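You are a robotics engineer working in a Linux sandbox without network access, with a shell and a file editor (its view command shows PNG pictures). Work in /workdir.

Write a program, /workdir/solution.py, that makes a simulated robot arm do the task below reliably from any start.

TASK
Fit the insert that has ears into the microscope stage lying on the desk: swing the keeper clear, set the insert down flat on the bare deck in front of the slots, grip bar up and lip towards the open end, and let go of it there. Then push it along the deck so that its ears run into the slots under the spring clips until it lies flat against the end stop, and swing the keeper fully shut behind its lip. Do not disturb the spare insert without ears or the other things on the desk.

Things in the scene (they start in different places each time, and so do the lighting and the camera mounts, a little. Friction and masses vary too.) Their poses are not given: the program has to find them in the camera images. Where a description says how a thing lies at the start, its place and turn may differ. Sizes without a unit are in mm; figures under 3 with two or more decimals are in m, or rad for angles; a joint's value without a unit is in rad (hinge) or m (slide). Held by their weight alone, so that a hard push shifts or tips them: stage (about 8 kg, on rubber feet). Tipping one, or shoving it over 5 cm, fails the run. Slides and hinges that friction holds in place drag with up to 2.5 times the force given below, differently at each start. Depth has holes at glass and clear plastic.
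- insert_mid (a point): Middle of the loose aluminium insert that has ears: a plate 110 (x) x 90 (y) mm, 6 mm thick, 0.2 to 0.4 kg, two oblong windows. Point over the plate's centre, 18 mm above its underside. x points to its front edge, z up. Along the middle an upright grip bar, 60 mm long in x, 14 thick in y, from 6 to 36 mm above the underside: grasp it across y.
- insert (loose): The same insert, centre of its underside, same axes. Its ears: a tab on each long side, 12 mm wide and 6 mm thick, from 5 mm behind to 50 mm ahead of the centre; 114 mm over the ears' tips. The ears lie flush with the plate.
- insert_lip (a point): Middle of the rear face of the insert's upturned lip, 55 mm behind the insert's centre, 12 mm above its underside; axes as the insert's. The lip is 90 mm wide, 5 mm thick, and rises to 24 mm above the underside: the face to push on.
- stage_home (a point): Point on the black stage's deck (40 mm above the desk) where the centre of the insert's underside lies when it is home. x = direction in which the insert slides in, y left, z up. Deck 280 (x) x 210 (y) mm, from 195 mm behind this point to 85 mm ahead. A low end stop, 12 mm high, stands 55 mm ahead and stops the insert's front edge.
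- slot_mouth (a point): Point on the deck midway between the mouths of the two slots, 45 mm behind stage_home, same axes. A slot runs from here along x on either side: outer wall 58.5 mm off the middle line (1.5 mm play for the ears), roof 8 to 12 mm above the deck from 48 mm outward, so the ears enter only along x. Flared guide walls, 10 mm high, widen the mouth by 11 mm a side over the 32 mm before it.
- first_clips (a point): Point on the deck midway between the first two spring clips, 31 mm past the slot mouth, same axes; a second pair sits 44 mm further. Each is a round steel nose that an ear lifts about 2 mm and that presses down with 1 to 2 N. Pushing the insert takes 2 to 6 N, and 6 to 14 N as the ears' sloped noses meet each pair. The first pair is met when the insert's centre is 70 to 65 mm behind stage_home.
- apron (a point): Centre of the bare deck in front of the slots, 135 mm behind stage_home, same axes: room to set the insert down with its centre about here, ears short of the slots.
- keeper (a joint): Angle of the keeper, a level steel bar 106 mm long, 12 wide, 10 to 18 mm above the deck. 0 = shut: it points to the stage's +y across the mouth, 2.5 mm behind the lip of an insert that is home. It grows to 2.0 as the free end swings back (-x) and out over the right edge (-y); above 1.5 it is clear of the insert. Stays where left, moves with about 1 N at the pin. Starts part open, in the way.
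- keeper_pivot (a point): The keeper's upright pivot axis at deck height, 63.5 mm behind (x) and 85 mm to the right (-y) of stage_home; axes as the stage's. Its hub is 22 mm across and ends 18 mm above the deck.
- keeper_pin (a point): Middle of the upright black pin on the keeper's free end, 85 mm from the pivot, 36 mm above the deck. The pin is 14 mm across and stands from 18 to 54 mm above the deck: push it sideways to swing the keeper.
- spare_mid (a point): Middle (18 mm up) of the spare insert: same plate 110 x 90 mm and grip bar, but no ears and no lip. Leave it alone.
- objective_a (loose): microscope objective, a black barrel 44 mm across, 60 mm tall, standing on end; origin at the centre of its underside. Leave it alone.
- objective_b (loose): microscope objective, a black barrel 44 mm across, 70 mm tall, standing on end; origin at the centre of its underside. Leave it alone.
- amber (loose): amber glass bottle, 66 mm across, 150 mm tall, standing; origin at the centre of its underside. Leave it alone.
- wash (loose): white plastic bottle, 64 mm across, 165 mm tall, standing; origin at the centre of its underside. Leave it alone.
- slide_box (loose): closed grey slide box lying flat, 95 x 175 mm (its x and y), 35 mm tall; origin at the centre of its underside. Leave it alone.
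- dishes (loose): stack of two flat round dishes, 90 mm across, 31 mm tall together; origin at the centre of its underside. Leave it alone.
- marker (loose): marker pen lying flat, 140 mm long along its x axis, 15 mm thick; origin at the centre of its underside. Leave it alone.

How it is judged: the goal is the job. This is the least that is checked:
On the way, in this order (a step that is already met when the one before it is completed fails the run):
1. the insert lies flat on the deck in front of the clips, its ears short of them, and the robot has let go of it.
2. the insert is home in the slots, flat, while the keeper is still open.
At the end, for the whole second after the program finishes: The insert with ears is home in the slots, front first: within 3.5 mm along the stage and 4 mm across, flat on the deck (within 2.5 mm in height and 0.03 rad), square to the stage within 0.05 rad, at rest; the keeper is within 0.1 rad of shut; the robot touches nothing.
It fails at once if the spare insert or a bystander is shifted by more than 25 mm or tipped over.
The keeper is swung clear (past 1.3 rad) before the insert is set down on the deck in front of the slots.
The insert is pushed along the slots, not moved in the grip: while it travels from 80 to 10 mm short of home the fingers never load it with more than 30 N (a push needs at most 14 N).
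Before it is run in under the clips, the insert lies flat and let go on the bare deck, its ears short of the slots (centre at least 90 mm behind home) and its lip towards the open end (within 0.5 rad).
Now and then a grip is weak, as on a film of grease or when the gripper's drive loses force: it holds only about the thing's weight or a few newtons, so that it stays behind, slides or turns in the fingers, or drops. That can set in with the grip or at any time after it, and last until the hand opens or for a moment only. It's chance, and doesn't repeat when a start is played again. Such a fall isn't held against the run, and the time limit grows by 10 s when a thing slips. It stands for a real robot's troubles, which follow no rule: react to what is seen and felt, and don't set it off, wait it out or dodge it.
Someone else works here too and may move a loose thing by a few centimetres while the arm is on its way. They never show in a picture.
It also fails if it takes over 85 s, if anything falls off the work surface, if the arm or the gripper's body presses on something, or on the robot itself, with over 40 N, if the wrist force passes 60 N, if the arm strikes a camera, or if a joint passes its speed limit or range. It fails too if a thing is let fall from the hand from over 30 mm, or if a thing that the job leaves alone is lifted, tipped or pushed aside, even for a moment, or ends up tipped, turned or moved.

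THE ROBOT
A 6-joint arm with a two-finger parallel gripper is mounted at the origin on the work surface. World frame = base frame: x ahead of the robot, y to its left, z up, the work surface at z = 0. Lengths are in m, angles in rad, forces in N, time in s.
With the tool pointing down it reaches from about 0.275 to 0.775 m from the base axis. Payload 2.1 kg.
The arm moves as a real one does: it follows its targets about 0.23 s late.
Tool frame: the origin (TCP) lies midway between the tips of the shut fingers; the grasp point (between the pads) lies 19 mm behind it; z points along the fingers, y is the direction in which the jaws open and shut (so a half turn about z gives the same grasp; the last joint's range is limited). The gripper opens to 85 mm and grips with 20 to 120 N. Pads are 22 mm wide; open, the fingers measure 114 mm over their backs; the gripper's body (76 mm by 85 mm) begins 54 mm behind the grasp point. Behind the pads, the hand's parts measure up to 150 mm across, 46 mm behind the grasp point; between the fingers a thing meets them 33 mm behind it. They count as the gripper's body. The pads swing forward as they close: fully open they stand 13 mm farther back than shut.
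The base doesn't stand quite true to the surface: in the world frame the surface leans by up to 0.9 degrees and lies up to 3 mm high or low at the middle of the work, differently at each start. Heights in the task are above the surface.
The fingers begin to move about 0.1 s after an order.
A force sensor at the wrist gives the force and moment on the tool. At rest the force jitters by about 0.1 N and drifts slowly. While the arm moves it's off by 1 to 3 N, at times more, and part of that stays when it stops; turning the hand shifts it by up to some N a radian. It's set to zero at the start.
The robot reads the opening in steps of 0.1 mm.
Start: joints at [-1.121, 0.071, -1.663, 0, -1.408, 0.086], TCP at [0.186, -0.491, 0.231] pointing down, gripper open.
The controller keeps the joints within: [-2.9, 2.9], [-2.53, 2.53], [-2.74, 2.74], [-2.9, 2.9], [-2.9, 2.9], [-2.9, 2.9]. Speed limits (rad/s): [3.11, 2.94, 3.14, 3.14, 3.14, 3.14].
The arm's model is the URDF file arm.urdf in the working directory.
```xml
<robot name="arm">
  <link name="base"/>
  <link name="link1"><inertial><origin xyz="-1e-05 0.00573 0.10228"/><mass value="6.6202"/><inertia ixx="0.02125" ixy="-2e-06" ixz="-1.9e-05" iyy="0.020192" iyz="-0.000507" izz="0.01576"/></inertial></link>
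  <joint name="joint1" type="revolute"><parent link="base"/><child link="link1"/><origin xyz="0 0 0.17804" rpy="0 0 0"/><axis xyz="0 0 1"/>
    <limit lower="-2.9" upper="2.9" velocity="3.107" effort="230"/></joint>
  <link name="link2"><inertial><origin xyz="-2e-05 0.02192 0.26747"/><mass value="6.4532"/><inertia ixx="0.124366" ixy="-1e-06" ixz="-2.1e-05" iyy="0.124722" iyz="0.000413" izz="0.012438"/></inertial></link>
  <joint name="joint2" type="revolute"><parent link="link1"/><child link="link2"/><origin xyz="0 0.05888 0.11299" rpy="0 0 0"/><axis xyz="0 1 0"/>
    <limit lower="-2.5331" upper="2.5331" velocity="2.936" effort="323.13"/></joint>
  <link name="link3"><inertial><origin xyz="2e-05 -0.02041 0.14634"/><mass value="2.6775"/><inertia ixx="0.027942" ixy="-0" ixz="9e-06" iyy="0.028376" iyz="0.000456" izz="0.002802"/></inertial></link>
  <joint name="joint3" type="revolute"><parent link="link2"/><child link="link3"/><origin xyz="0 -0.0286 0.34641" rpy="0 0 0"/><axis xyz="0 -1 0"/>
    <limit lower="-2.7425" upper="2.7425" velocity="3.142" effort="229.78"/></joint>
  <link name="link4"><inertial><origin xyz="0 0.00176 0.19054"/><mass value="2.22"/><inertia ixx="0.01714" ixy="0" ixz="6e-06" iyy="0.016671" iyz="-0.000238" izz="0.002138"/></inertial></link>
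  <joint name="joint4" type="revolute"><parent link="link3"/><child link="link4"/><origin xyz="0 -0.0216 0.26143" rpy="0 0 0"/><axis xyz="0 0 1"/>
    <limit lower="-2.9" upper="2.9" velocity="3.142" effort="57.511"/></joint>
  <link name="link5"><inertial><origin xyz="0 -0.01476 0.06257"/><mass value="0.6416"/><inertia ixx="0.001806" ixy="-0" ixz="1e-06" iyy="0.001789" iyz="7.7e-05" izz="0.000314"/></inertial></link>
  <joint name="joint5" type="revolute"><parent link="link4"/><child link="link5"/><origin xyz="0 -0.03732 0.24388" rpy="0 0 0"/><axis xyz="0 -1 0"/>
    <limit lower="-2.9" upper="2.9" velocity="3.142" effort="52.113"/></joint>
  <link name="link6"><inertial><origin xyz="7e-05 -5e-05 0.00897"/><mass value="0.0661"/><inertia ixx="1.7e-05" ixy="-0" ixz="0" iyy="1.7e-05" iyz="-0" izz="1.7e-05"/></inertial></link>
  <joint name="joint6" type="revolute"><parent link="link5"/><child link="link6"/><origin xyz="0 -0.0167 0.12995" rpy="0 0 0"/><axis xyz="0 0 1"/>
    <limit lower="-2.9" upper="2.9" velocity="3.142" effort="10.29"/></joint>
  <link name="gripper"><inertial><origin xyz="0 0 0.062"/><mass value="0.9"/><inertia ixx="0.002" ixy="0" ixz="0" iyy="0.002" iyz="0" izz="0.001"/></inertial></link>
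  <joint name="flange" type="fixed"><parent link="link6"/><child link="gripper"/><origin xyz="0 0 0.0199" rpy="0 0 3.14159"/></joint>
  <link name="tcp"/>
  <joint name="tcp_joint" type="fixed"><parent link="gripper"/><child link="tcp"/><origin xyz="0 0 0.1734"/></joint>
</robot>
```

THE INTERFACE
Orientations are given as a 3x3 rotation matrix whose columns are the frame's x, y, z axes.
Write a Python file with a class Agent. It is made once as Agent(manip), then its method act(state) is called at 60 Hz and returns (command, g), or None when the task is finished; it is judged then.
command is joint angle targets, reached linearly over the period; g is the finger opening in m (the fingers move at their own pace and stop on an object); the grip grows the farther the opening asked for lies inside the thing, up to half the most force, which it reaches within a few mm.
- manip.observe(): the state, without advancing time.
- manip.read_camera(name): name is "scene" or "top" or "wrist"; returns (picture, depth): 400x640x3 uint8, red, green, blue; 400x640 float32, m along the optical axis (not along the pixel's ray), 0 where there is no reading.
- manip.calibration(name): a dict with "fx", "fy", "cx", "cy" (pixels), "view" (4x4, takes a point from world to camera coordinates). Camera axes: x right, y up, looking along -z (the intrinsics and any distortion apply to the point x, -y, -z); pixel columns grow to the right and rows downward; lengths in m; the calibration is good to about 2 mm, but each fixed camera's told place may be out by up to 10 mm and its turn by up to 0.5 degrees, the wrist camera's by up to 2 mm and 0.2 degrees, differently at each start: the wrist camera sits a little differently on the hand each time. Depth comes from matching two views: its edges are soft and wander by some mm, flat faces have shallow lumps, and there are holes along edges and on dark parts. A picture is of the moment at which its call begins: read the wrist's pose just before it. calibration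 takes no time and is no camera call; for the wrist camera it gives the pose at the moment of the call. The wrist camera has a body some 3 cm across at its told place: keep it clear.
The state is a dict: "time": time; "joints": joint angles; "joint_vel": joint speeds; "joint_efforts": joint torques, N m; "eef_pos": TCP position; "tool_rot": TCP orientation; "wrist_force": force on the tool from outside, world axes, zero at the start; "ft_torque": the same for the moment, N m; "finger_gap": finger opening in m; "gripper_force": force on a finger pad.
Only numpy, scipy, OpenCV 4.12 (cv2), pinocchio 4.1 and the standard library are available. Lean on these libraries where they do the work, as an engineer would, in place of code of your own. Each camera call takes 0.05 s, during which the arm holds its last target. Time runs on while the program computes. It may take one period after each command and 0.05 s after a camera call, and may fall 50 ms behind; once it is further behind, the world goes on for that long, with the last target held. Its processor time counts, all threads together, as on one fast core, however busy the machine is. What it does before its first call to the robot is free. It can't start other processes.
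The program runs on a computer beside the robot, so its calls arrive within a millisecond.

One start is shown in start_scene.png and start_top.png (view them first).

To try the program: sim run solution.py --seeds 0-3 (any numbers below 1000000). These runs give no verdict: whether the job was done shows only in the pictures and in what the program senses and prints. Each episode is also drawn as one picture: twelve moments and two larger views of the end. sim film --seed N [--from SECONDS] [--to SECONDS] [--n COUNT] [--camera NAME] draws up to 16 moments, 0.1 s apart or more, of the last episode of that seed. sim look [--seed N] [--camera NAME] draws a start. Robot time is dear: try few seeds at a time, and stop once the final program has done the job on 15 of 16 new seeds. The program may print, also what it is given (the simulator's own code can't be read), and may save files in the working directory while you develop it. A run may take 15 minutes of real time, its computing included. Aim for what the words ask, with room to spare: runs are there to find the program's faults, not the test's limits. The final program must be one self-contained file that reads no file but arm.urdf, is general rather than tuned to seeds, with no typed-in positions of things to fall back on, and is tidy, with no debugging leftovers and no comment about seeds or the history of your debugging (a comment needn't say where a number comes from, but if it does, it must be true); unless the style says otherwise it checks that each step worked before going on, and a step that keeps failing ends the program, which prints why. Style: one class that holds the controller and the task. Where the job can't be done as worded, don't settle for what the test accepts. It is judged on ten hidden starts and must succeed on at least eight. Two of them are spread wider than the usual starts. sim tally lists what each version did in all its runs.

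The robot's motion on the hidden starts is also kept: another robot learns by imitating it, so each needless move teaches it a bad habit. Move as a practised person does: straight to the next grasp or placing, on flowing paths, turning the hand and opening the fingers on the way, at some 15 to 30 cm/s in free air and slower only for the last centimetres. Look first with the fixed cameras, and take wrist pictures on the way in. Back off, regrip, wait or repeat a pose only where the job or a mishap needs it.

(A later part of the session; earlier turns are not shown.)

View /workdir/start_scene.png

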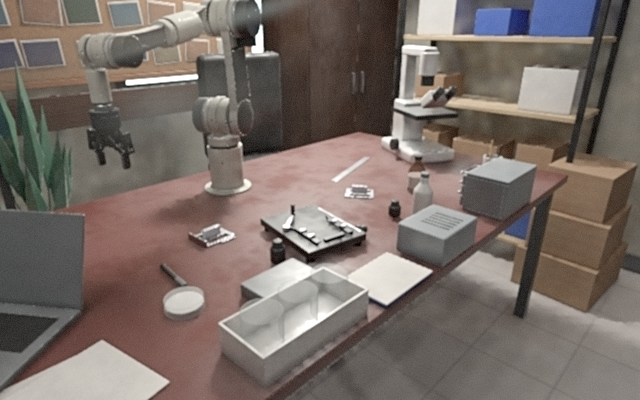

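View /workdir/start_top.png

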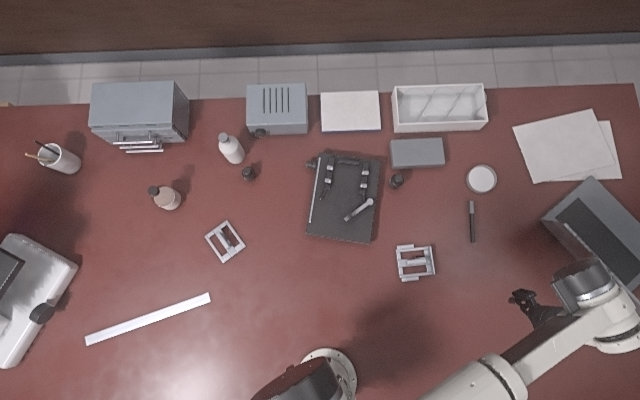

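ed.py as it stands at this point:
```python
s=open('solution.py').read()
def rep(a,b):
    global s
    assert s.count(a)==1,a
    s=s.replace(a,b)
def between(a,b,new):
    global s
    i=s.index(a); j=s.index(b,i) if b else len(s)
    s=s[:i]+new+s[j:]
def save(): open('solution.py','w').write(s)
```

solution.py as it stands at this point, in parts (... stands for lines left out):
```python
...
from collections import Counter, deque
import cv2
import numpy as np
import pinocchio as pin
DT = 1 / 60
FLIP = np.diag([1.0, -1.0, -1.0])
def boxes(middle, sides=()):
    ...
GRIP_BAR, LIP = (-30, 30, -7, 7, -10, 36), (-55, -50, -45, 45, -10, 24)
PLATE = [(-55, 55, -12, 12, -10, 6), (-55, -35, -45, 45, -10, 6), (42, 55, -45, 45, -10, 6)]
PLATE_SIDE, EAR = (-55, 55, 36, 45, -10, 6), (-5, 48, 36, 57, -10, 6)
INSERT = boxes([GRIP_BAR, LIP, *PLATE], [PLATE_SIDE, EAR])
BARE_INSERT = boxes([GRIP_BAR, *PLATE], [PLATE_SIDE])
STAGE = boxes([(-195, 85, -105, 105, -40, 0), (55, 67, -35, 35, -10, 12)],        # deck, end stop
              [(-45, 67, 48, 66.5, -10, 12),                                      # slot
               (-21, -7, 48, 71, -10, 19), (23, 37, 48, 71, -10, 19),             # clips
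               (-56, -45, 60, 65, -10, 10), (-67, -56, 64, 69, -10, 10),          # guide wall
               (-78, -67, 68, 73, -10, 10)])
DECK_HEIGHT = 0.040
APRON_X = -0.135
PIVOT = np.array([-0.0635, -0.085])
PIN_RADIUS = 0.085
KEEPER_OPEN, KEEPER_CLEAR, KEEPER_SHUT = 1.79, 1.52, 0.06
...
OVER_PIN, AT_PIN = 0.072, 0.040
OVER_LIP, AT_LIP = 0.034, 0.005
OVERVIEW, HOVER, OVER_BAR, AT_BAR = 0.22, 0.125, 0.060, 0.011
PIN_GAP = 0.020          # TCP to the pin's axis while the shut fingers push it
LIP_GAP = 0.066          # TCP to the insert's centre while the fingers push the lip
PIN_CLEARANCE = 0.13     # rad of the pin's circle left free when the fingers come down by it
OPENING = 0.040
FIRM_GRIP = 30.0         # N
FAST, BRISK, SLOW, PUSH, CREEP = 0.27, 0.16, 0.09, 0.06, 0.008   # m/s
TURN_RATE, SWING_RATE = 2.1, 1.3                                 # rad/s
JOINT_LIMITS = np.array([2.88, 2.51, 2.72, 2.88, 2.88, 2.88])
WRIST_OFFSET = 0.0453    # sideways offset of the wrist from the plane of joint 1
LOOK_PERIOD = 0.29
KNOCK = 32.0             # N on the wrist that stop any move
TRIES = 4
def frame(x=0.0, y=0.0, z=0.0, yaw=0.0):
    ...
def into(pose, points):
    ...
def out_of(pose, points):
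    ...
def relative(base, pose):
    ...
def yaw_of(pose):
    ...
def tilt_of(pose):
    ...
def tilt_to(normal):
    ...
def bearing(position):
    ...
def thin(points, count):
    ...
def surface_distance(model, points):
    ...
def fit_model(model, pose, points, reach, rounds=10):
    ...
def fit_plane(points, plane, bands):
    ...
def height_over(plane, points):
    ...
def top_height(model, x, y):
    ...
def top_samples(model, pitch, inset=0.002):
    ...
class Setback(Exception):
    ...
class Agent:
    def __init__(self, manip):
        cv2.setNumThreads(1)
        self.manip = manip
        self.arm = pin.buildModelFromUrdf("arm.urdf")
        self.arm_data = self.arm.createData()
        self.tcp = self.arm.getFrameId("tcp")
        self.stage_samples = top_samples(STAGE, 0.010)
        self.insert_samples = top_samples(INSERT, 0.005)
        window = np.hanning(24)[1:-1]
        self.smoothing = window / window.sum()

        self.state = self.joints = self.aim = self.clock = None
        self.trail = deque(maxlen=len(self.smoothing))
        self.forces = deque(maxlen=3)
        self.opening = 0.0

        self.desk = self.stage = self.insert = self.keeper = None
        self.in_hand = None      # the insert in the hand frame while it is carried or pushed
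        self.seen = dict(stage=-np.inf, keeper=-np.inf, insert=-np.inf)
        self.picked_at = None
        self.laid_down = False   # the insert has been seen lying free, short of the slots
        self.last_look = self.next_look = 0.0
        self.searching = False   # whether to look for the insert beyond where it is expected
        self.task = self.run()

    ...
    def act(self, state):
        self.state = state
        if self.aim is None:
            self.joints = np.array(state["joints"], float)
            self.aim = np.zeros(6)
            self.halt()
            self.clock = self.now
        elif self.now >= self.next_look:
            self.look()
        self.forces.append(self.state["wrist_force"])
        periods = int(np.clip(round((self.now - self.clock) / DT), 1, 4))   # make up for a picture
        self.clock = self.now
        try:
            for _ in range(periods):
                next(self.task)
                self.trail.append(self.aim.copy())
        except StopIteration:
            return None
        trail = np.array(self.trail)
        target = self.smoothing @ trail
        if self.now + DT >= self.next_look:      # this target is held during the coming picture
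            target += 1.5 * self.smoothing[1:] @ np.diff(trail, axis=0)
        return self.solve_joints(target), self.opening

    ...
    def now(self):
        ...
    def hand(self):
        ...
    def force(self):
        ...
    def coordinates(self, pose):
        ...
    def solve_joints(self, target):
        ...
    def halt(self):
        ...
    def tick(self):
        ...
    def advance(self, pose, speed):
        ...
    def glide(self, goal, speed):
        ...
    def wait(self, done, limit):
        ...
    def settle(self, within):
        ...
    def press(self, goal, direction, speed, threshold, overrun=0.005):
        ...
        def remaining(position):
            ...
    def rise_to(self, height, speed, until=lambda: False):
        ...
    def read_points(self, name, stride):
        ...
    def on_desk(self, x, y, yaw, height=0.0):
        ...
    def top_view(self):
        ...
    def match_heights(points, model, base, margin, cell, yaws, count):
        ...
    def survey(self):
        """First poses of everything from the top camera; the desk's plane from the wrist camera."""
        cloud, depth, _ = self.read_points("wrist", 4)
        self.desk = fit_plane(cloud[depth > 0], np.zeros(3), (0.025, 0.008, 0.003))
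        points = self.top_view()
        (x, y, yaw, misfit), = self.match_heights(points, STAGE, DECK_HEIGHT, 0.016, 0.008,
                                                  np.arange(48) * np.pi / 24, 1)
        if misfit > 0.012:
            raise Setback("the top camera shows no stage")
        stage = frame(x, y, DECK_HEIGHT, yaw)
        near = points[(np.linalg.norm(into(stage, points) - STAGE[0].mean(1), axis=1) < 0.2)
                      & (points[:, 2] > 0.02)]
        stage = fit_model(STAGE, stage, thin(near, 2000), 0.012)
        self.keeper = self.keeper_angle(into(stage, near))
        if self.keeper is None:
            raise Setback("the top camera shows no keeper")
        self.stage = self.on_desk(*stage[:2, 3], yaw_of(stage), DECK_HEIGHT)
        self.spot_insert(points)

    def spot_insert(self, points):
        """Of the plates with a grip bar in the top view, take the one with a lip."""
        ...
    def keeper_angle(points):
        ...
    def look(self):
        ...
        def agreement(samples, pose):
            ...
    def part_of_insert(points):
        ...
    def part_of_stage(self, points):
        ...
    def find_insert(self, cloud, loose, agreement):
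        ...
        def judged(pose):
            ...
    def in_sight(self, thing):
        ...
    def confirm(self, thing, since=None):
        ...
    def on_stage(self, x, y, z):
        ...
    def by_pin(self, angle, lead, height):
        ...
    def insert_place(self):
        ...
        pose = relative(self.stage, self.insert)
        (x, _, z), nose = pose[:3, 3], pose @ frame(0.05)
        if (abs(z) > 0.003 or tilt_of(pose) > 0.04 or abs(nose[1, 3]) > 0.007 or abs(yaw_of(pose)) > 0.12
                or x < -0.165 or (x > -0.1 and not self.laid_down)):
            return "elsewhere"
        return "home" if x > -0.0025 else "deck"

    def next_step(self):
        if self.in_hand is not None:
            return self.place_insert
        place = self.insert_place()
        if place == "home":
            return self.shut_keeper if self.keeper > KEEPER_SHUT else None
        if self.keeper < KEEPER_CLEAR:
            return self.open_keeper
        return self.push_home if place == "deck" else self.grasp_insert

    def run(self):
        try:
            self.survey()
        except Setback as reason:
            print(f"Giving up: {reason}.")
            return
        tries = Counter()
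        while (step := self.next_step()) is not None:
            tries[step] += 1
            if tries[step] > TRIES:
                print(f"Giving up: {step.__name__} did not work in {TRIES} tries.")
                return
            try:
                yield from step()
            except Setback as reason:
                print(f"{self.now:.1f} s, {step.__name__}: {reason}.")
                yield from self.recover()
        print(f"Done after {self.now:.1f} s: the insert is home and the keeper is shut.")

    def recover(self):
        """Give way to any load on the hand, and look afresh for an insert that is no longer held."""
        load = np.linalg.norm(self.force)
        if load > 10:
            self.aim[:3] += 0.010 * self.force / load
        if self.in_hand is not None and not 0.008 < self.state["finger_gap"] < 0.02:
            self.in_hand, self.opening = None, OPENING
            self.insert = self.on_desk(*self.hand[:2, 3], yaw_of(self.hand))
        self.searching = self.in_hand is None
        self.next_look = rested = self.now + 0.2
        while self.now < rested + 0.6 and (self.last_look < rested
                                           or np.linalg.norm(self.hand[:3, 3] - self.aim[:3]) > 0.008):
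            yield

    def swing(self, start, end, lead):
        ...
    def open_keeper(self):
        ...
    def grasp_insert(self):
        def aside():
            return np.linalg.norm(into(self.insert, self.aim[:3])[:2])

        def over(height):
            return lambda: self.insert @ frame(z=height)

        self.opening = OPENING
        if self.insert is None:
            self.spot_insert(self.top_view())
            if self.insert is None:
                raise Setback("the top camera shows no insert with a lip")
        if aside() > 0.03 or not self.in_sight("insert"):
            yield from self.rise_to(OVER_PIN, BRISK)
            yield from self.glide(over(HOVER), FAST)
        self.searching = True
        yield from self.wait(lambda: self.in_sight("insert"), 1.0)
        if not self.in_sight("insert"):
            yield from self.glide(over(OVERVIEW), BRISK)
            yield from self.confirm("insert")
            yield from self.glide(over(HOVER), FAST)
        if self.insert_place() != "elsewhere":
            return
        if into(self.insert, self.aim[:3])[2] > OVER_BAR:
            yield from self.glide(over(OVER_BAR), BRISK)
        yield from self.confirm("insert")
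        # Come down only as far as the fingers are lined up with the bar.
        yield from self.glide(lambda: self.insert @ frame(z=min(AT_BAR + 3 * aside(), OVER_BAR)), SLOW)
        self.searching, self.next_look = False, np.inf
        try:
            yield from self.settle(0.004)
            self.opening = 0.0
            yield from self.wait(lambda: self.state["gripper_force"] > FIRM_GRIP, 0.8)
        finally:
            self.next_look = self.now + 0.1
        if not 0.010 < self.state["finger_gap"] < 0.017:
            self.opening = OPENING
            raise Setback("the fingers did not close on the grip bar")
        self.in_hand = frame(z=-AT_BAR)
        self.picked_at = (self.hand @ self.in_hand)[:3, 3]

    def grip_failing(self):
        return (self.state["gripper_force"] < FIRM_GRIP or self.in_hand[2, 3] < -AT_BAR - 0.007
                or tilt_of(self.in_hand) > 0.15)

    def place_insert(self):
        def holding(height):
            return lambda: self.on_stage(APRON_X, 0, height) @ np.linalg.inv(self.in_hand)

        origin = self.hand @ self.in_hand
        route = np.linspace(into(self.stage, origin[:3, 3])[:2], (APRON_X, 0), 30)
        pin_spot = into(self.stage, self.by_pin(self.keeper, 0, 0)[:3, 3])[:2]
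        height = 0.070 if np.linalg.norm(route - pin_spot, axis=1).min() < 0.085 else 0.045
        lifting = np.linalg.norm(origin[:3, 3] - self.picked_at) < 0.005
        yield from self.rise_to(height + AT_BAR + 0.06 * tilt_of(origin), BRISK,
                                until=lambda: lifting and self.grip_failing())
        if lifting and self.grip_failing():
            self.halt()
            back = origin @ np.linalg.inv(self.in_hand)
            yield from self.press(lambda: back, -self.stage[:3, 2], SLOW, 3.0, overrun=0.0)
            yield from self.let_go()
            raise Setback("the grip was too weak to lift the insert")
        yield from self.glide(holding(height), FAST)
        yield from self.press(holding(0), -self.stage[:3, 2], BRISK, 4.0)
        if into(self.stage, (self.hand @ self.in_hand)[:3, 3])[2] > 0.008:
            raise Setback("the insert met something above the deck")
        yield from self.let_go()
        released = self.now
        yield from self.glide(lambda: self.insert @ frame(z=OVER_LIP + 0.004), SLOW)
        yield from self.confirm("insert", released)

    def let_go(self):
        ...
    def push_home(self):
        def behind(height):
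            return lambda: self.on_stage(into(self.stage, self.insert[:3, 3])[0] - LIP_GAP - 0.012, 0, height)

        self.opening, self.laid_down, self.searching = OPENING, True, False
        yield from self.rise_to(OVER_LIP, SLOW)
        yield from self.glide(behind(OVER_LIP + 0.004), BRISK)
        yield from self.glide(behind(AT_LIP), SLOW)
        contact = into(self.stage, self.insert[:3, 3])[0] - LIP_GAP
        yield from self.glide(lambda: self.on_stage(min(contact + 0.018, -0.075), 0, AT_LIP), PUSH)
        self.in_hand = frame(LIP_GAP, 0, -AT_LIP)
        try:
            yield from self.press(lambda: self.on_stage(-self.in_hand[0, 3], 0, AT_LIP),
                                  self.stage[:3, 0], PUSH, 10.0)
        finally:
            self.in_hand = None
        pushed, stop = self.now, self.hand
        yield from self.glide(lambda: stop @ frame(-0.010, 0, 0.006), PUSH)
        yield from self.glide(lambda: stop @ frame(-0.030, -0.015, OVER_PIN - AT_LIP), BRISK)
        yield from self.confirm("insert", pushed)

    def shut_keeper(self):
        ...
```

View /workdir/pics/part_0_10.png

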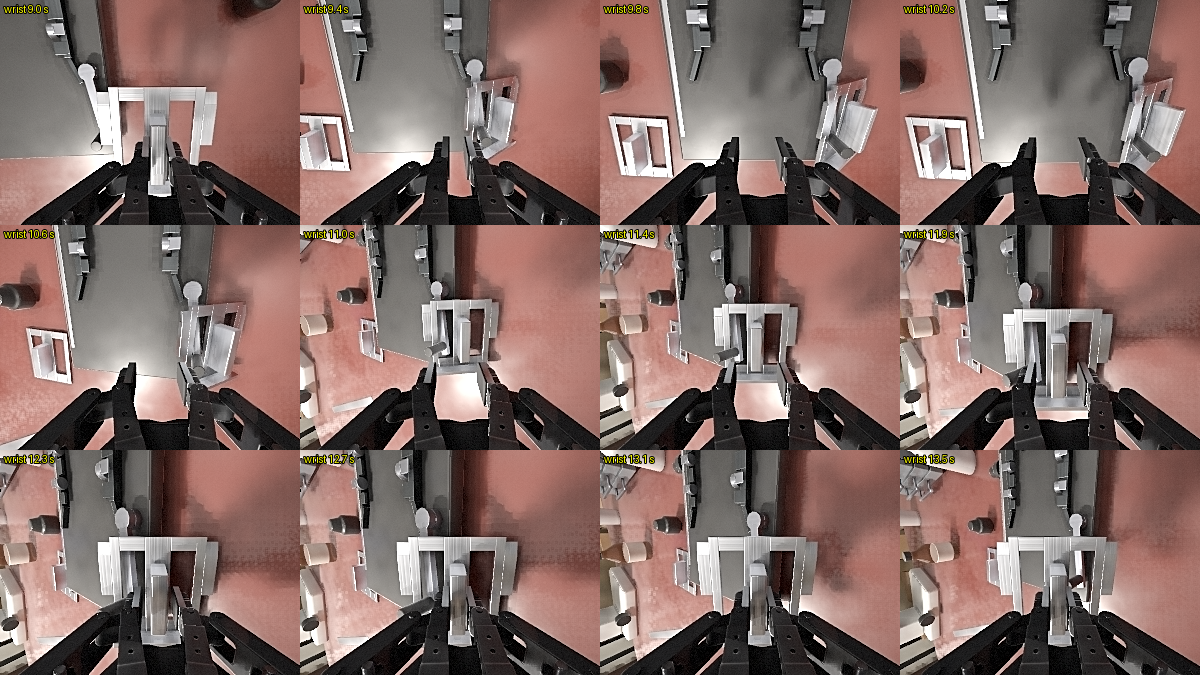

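```bash
cd /workdir; python - <<'E'
from ed import *
rep("TRIES = 4","TRIES = 5")
between("    def next_step(","    def recover(",'''    def next_step(self):
        """What is left to do first, going by the latest pictures; None when the job is done."""
        if self.stage is None:
            return self.survey
        if self.in_hand is not None:
            return self.place_insert
        place = self.insert_place()
        if place == "home":
            return self.shut_keeper if self.keeper > KEEPER_SHUT else None
        if self.keeper < KEEPER_CLEAR:
            return self.open_keeper
        return self.push_home if place == "deck" else self.grasp_insert

    def run(self):
        tries, reasons = Counter(), {}
        while (step := self.next_step()) is not None:
            tries[step] += 1
            if tries[step] > TRIES:
                reason = reasons.get(step, "the pictures do not show the result")
                print(f"Giving up: {step.__name__} did not work in {TRIES} tries: {reason}.")
                return
            try:
                yield from step()
            except Setback as reason:
                print(f"{self.now:.1f} s, {step.__name__}: {reason}.")
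                reasons[step] = str(reason)
                yield from self.recover()
        print(f"Done after {self.now:.1f} s: the insert is home and the keeper is shut.")

''')
rep("        elif self.now >= self.next_look:","        elif self.stage is not None and self.now >= self.next_look:")
rep("""        self.spot_insert(points)

""","""        self.spot_insert(points)
        yield

""")
rep("""        if self.insert_place() != "elsewhere":
            return
""","""        if self.insert_place() != "elsewhere":   # it has fallen just where it can be pushed
            return
        if tilt_of(self.insert) > 0.9:
            raise Setback("the insert stands too steeply to be grasped from above")
""")
rep("""        yield from self.glide(behind(AT_LIP), SLOW)
""","""        yield from self.glide(behind(AT_LIP), SLOW)
        yield from self.confirm("insert")
        if self.insert_place() == "elsewhere":
            raise Setback("the insert is not lined up with the slots")
""")
rep("""        self.picked_at = None
""","""        self.picked_at = None    # where the insert lay when it was last grasped
""")
rep("""        origin = self.hand @ self.in_hand
""","""        origin = self.hand @ self.in_hand
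        # Carry high enough for the objectives, and for the keeper's pin if the way leads over it.
""")
rep("""        stop when the force against the hand has risen by `threshold` (by more, while far off).\"\"\"""","""        stop when the force against the hand has risen by `threshold` (by more, while far off)
        or the hand is `overrun` past the goal.\"\"\"""")
rep("""        self.in_hand = frame(LIP_GAP, 0, -AT_LIP)
""","""        self.in_hand = frame(LIP_GAP, 0, -AT_LIP)    # the pictures refine this gap on the way
""")
save()
E
sed -n 135,300p solution.py; sed -n '/---- task/,$p' solution.py; awk 'length>120' solution.py; python -m pyflakes solution.py 2>/dev/null
```

```bash
cd /workdir; sim run solution.py --seeds 100-107
```

```text
            plane = np.linalg.lstsq(terms[near], points[near, 2], rcond=None)[0]
    return plane


def height_over(plane, points):
    return points[..., 2] - points[..., :2] @ plane[:2] - plane[2]


def top_height(model, x, y):
    """Height of a model's upper surface over points of its own x-y plane, -inf beside it."""
    return np.max([np.where((x > x0) & (x < x1) & (y > y0) & (y < y1), z1, -np.inf)
                   for (x0, x1), (y0, y1), (_, z1) in model], axis=0)


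def top_samples(model, pitch, inset=0.002):
    """Points on a model's upper faces, away from their edges."""
    x, y = (g.ravel() for g in np.mgrid[-0.2025:0.1:pitch, -0.1125:0.11:pitch])
    z = top_height(model, x, y)
    keep = np.isfinite(z)
    for dx, dy in ((inset, 0), (-inset, 0), (0, inset), (0, -inset)):
        keep &= top_height(model, x + dx, y + dy) == z
    return np.c_[x, y, z][keep]


class Setback(Exception):
    """A step did not work out; the text says why."""


class Agent:
    def __init__(self, manip):
        cv2.setNumThreads(1)
        self.manip = manip
        self.arm = pin.buildModelFromUrdf("arm.urdf")
        self.arm_data = self.arm.createData()
        self.tcp = self.arm.getFrameId("tcp")
        self.stage_samples = top_samples(STAGE, 0.010)
        self.insert_samples = top_samples(INSERT, 0.005)
        window = np.hanning(24)[1:-1]
        self.smoothing = window / window.sum()

        self.state = self.joints = self.aim = self.clock = None
        self.trail = deque(maxlen=len(self.smoothing))
        self.forces = deque(maxlen=3)
        self.opening = 0.0

        self.desk = self.stage = self.insert = self.keeper = None
        self.in_hand = None      # the insert in the hand frame while it is carried or pushed
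        self.seen = dict(stage=-np.inf, keeper=-np.inf, insert=-np.inf)
        self.picked_at = None    # where the insert lay when it was last grasped
        self.laid_down = False   # the insert has been seen lying free, short of the slots
        self.last_look = self.next_look = 0.0
        self.searching = False   # whether to look for the insert beyond where it is expected
        self.task = self.run()

    # ---------------------------------------------------------------- controller

    def act(self, state):
        self.state = state
        if self.aim is None:
            self.joints = np.array(state["joints"], float)
            self.aim = np.zeros(6)
            self.halt()
            self.clock = self.now
        elif self.stage is not None and self.now >= self.next_look:
            self.look()
        self.forces.append(self.state["wrist_force"])
        periods = int(np.clip(round((self.now - self.clock) / DT), 1, 4))   # make up for a picture
        self.clock = self.now
        try:
            for _ in range(periods):
                next(self.task)
                self.trail.append(self.aim.copy())
        except StopIteration:
            return None
        trail = np.array(self.trail)
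        target = self.smoothing @ trail
        if self.now + DT >= self.next_look:      # this target is held during the coming picture
            target += 1.5 * self.smoothing[1:] @ np.diff(trail, axis=0)
        return self.solve_joints(target), self.opening

    @property
    def now(self):
        return self.state["time"]

    @property
    def hand(self):
        return pin.SE3(self.state["tool_rot"] @ FLIP, np.array(self.state["eef_pos"], float)).homogeneous

    @property
    def force(self):
        return np.mean(self.forces, axis=0)

    def coordinates(self, pose):
        """Hand frame -> (x, y, z, tilt x, tilt y, yaw), with a yaw that the last joint can reach."""
        middle = bearing(pose[:3, 3])
        bias = 0.06 * (self.aim[5] - middle)     # near a half turn, stay on the side already taken
        turn = (yaw_of(pose) - middle - bias + np.pi) % (2 * np.pi) - np.pi + bias
        tilt = pin.log3(tilt_to(pose[:3, 2]))
        return np.r_[pose[:3, 3], tilt[:2], middle + np.clip(turn, -JOINT_LIMITS[5], JOINT_LIMITS[5])]

    def solve_joints(self, target):
        rotation = pin.exp3(np.r_[target[3:5], 0.0]) @ pin.rpy.rpyToMatrix(np.pi, 0.0, target[5])
        for _ in range(3):
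            jacobian = pin.computeFrameJacobian(self.arm, self.arm_data, self.joints, self.tcp,
                                                pin.LOCAL_WORLD_ALIGNED)
            tool = pin.updateFramePlacement(self.arm, self.arm_data, self.tcp)
            error = np.r_[target[:3] - tool.translation, pin.log3(rotation @ tool.rotation.T)]
            self.joints = self.joints + np.linalg.solve(jacobian.T @ jacobian + 1e-5 * np.eye(6),
                                                        jacobian.T @ error)
        return np.clip(self.joints, -JOINT_LIMITS, JOINT_LIMITS)

    def halt(self):
        """Stop where the hand is now."""
        self.aim = self.coordinates(self.hand)
        self.trail.extend([self.aim.copy()] * self.trail.maxlen)

    def tick(self):
        """Let one period pass, watching for a knock and for an emptied grip."""
        yield
        if np.linalg.norm(self.force) > KNOCK:
            self.halt()
            raise Setback("the hand met something in its way")
        if self.in_hand is not None and self.state["finger_gap"] < 0.008:
            raise Setback("the insert slipped out of the fingers")

    def advance(self, pose, speed):
        """Move the aim one period's worth towards a hand frame; tell whether it is there."""
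        rest = self.coordinates(pose) - self.aim
        turn = max(np.linalg.norm(rest[3:]), abs(rest[5] - bearing(pose[:3, 3]) + bearing(self.aim)))
        duration = max(np.linalg.norm(rest[:3]) / speed, turn / TURN_RATE, DT)
        self.aim = self.aim + rest * DT / duration
        return duration == DT

    def glide(self, goal, speed):
        """Run the aim straight to goal(), a hand frame that may change as pictures come in."""
        arrived = False
        while not arrived:
            arrived = self.advance(goal(), speed)
            yield from self.tick()

    def wait(self, done, limit):
        end = self.now + limit
        while not done() and self.now < end:
            yield from self.tick()

    def settle(self, within):
        yield from self.wait(lambda: np.linalg.norm(self.hand[:3, 3] - self.aim[:3]) < within, 1.5)

    def press(self, goal, direction, speed, threshold, overrun=0.005):
        """Run along `direction` to a contact expected at goal(), easing down to a creep, and
        stop when the force against the hand has risen by `threshold` (by more, while far off)
        or the hand is `overrun` past the goal."""
        def remaining(position):
            return (goal()[:3, 3] - position) @ direction

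        unloaded = self.force
        while remaining(self.hand[:3, 3]) > -overrun:
            beyond = goal()
            left = remaining(self.aim[:3])
            beyond[:3, 3] += direction * max(0.001 - left, 0)
            self.advance(beyond, np.clip(left / 0.25, CREEP, speed))
            yield from self.tick()
            near = remaining(self.hand[:3, 3]) < 0.006
            if (unloaded - self.force) @ direction > (threshold if near else 2.5 * threshold):
                break
        self.halt()
    # ---------------------------------------------------------------- task

    def on_stage(self, x, y, z):
        return self.stage @ frame(x, y, z)

    def by_pin(self, angle, lead, height):
        """Hand frame `lead` from the keeper's pin, in the sense of opening, with the flat back of
        a finger to the pin and the camera over the bar."""
        return self.stage @ frame(*PIVOT, 0, angle) @ frame(-lead, PIN_RADIUS, height, -np.pi / 2)

    def insert_place(self):
        """Where the insert is believed to be: "home", "deck" (fit to be pushed) or "elsewhere"."""
        if self.insert is None:
            return "elsewhere"
        pose = relative(self.stage, self.insert)
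        (x, _, z), nose = pose[:3, 3], pose @ frame(0.05)
        if (abs(z) > 0.003 or tilt_of(pose) > 0.04 or abs(nose[1, 3]) > 0.007 or abs(yaw_of(pose)) > 0.12
                or x < -0.165 or (x > -0.1 and not self.laid_down)):
            return "elsewhere"
        return "home" if x > -0.0025 else "deck"

    def next_step(self):
        """What is left to do first, going by the latest pictures; None when the job is done."""
        if self.stage is None:
            return self.survey
        if self.in_hand is not None:
            return self.place_insert
        place = self.insert_place()
        if place == "home":
            return self.shut_keeper if self.keeper > KEEPER_SHUT else None
        if self.keeper < KEEPER_CLEAR:
            return self.open_keeper
        return self.push_home if place == "deck" else self.grasp_insert

    def run(self):
        tries, reasons = Counter(), {}
        while (step := self.next_step()) is not None:
            tries[step] += 1
            if tries[step] > TRIES:
                reason = reasons.get(step, "the pictures do not show the result")
                print(f"Giving up: {step.__name__} did not work in {TRIES} tries: {reason}.")
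                return
            try:
                yield from step()
            except Setback as reason:
                print(f"{self.now:.1f} s, {step.__name__}: {reason}.")
                reasons[step] = str(reason)
                yield from self.recover()
        print(f"Done after {self.now:.1f} s: the insert is home and the keeper is shut.")

    def recover(self):
        """Give way to any load on the hand, and look afresh for an insert that is no longer held."""
        load = np.linalg.norm(self.force)
        if load > 10:
            self.aim[:3] += 0.010 * self.force / load
        if self.in_hand is not None and not 0.008 < self.state["finger_gap"] < 0.02:
            self.in_hand, self.opening = None, OPENING
            self.insert = self.on_desk(*self.hand[:2, 3], yaw_of(self.hand))
        self.searching = self.in_hand is None
        self.next_look = rested = self.now + 0.2
        while self.now < rested + 0.6 and (self.last_look < rested
                                           or np.linalg.norm(self.hand[:3, 3] - self.aim[:3]) > 0.008):
            yield

    def swing(self, start, end, lead):
        """Lead the fingers along the pin's circle from one keeper angle to another."""
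        for angle in np.linspace(start, end, int(abs(end - start) / (SWING_RATE * DT)) + 2):
            self.advance(self.by_pin(angle, lead, AT_PIN), FAST)
            yield from self.tick()

    def open_keeper(self):
        started, self.opening = self.now, 0.0
        yield from self.rise_to(OVER_PIN, BRISK)
        yield from self.glide(lambda: self.by_pin(self.keeper - PIN_CLEARANCE, -PIN_GAP, OVER_PIN + 0.025), FAST)
        yield from self.confirm("keeper", started)
        yield from self.glide(lambda: self.by_pin(self.keeper - PIN_CLEARANCE, -PIN_GAP, AT_PIN), BRISK)
        yield from self.swing(self.keeper - PIN_CLEARANCE, KEEPER_OPEN, -PIN_GAP)
        swung = self.now
        yield from self.glide(lambda: self.by_pin(KEEPER_OPEN, -PIN_GAP - 0.004, OVER_PIN + 0.015), 0.11)
        yield from self.confirm("keeper", swung + 0.3)

    def grasp_insert(self):
        def aside():
            return np.linalg.norm(into(self.insert, self.aim[:3])[:2])

        def over(height):
            return lambda: self.insert @ frame(z=height)

        self.opening = OPENING
        if self.insert is None:
            self.spot_insert(self.top_view())
            if self.insert is None:
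                raise Setback("the top camera shows no insert with a lip")
        if aside() > 0.03 or not self.in_sight("insert"):
            yield from self.rise_to(OVER_PIN, BRISK)
            yield from self.glide(over(HOVER), FAST)
        self.searching = True
        yield from self.wait(lambda: self.in_sight("insert"), 1.0)
        if not self.in_sight("insert"):
            yield from self.glide(over(OVERVIEW), BRISK)
            yield from self.confirm("insert")
            yield from self.glide(over(HOVER), FAST)
        if self.insert_place() != "elsewhere":   # it has fallen just where it can be pushed
            return
        if tilt_of(self.insert) > 0.9:
            raise Setback("the insert stands too steeply to be grasped from above")
        if into(self.insert, self.aim[:3])[2] > OVER_BAR:
            yield from self.glide(over(OVER_BAR), BRISK)
        yield from self.confirm("insert")
        # Come down only as far as the fingers are lined up with the bar.
        yield from self.glide(lambda: self.insert @ frame(z=min(AT_BAR + 3 * aside(), OVER_BAR)), SLOW)
        self.searching, self.next_look = False, np.inf
        try:
            yield from self.settle(0.004)
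            self.opening = 0.0
            yield from self.wait(lambda: self.state["gripper_force"] > FIRM_GRIP, 0.8)
        finally:
            self.next_look = self.now + 0.1
        if not 0.010 < self.state["finger_gap"] < 0.017:
            self.opening = OPENING
            raise Setback("the fingers did not close on the grip bar")
        self.in_hand = frame(z=-AT_BAR)
        self.picked_at = (self.hand @ self.in_hand)[:3, 3]

    def grip_failing(self):
        return (self.state["gripper_force"] < FIRM_GRIP or self.in_hand[2, 3] < -AT_BAR - 0.007
                or tilt_of(self.in_hand) > 0.15)

    def place_insert(self):
        def holding(height):
            return lambda: self.on_stage(APRON_X, 0, height) @ np.linalg.inv(self.in_hand)

        origin = self.hand @ self.in_hand
        # Carry high enough for the objectives, and for the keeper's pin if the way leads over it.
        route = np.linspace(into(self.stage, origin[:3, 3])[:2], (APRON_X, 0), 30)
        pin_spot = into(self.stage, self.by_pin(self.keeper, 0, 0)[:3, 3])[:2]
        height = 0.070 if np.linalg.norm(route - pin_spot, axis=1).min() < 0.085 else 0.045
        lifting = np.linalg.norm(origin[:3, 3] - self.picked_at) < 0.005
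        yield from self.rise_to(height + AT_BAR + 0.06 * tilt_of(origin), BRISK,
                                until=lambda: lifting and self.grip_failing())
        if lifting and self.grip_failing():
            self.halt()
            back = origin @ np.linalg.inv(self.in_hand)
            yield from self.press(lambda: back, -self.stage[:3, 2], SLOW, 3.0, overrun=0.0)
            yield from self.let_go()
            raise Setback("the grip was too weak to lift the insert")
        yield from self.glide(holding(height), FAST)
        yield from self.press(holding(0), -self.stage[:3, 2], BRISK, 4.0)
        if into(self.stage, (self.hand @ self.in_hand)[:3, 3])[2] > 0.008:
            raise Setback("the insert met something above the deck")
        yield from self.let_go()
        released = self.now
        yield from self.glide(lambda: self.insert @ frame(z=OVER_LIP + 0.004), SLOW)
        yield from self.confirm("insert", released)

    def let_go(self):
        self.insert, self.in_hand, self.opening = self.hand @ self.in_hand, None, OPENING
        yield from self.wait(lambda: self.state["finger_gap"] > 0.018, 1.0)

    def push_home(self):
        def behind(height):
            return lambda: self.on_stage(into(self.stage, self.insert[:3, 3])[0] - LIP_GAP - 0.012, 0, height)

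        self.opening, self.laid_down, self.searching = OPENING, True, False
        yield from self.rise_to(OVER_LIP, SLOW)
        yield from self.glide(behind(OVER_LIP + 0.004), BRISK)
        yield from self.glide(behind(AT_LIP), SLOW)
        yield from self.confirm("insert")
        if self.insert_place() == "elsewhere":
            raise Setback("the insert is not lined up with the slots")
        contact = into(self.stage, self.insert[:3, 3])[0] - LIP_GAP
        yield from self.glide(lambda: self.on_stage(min(contact + 0.018, -0.075), 0, AT_LIP), PUSH)
        self.in_hand = frame(LIP_GAP, 0, -AT_LIP)    # the pictures refine this gap on the way
        try:
            yield from self.press(lambda: self.on_stage(-self.in_hand[0, 3], 0, AT_LIP),
                                  self.stage[:3, 0], PUSH, 10.0)
        finally:
            self.in_hand = None
        pushed, stop = self.now, self.hand
        yield from self.glide(lambda: stop @ frame(-0.010, 0, 0.006), PUSH)
        yield from self.glide(lambda: stop @ frame(-0.030, -0.015, OVER_PIN - AT_LIP), BRISK)
        yield from self.confirm("insert", pushed)

    def shut_keeper(self):
        self.opening = 0.0
        yield from self.rise_to(OVER_PIN, BRISK)
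        yield from self.glide(lambda: self.by_pin(self.keeper + PIN_CLEARANCE, PIN_GAP, OVER_PIN + 0.004), 0.22)
        yield from self.glide(lambda: self.by_pin(self.keeper + PIN_CLEARANCE, PIN_GAP, AT_PIN), SLOW)
        yield from self.swing(self.keeper + PIN_CLEARANCE, min(self.keeper, 0.3), PIN_GAP)
        yield from self.press(lambda: self.by_pin(0, PIN_GAP, AT_PIN), self.stage[:3, 0], SLOW, 5.0)
        stop = self.hand
        yield from self.glide(lambda: stop @ frame(0, -0.008, 0.004), PUSH)
        yield from self.glide(lambda: stop @ frame(0, -0.012, 0.050), BRISK)
        yield from self.settle(0.005)
        yield from self.confirm("keeper")
        yield from self.confirm("insert")
```

```text
seed 100: ran (22.56 s, 0.36 s of it while the program computed)
  peaks (forces smoothed over 0.04 s; joint_speed as a share of its limit): {'wrist_N': 17.32, 'joint_speed': 0.49}
  printed:
    Done after 21.3 s: the insert is home and the keeper is shut.
seed 101: ran (22.37 s, 0.38 s of it while the program computed)
  peaks (forces smoothed over 0.04 s; joint_speed as a share of its limit): {'wrist_N': 16.32, 'joint_speed': 0.54}
  printed:
    Done after 21.1 s: the insert is home and the keeper is shut.
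seed 102: ran (22.95 s, 0.33 s of it while the program computed)
  peaks (forces smoothed over 0.04 s; joint_speed as a share of its limit): {'wrist_N': 17.57, 'joint_speed': 0.59}; upsets: ['insert was moved 26 mm at 1.8 s']
  printed:
    Done after 21.6 s: the insert is home and the keeper is shut.
seed 103: ran (21.89 s, 0.33 s of it while the program computed)
  peaks (forces smoothed over 0.04 s; joint_speed as a share of its limit): {'wrist_N': 15.5, 'joint_speed': 0.57}; upsets: ['insert was moved 18 mm at 3.4 s']
  printed:
    Done after 20.6 s: the insert is home and the keeper is shut.
seed 104: ran (22.06 s, 0.33 s of it while the program computed)
  peaks (forces smoothed over 0.04 s; joint_speed as a share of its limit): {'wrist_N': 19.15, 'joint_speed': 0.5}
  printed:
    Done after 20.8 s: the insert is home and the keeper is shut.
seed 105: ran (23.15 s, 0.33 s of it while the program computed)
  peaks (forces smoothed over 0.04 s; joint_speed as a share of its limit): {'wrist_N': 16.45, 'joint_speed': 0.49}; upsets: ['insert was moved 29 mm at 5.8 s']
  printed:
    Done after 21.9 s: the insert is home and the keeper is shut.
seed 106: ran (21.35 s, 0.43 s of it while the program computed)
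  peaks (forces smoothed over 0.04 s; joint_speed as a share of its limit): {'wrist_N': 16.38, 'joint_speed': 0.49}
  printed:
    Done after 20.1 s: the insert is home and the keeper is shut.
seed 107: ran (21.17 s, 0.32 s of it while the program computed)
  peaks (forces smoothed over 0.04 s; joint_speed as a share of its limit): {'wrist_N': 18.93, 'joint_speed': 0.51}
  printed:
    Done after 19.9 s: the insert is home and the keeper is shut.
seed 100 drawn, picture: /workdir/pics/film_33_100.png
seed 101 drawn, picture: /workdir/pics/film_33_101.png
seed 102 drawn, picture: /workdir/pics/film_33_102.png
seed 103 drawn, picture: /workdir/pics/film_33_103.png
seed 104 drawn, picture: /workdir/pics/film_33_104.png
seed 105 drawn, picture: /workdir/pics/film_33_105.png
seed 106 drawn, picture: /workdir/pics/film_33_106.png
seed 107 drawn, picture: /workdir/pics/film_33_107.png
8 run
```

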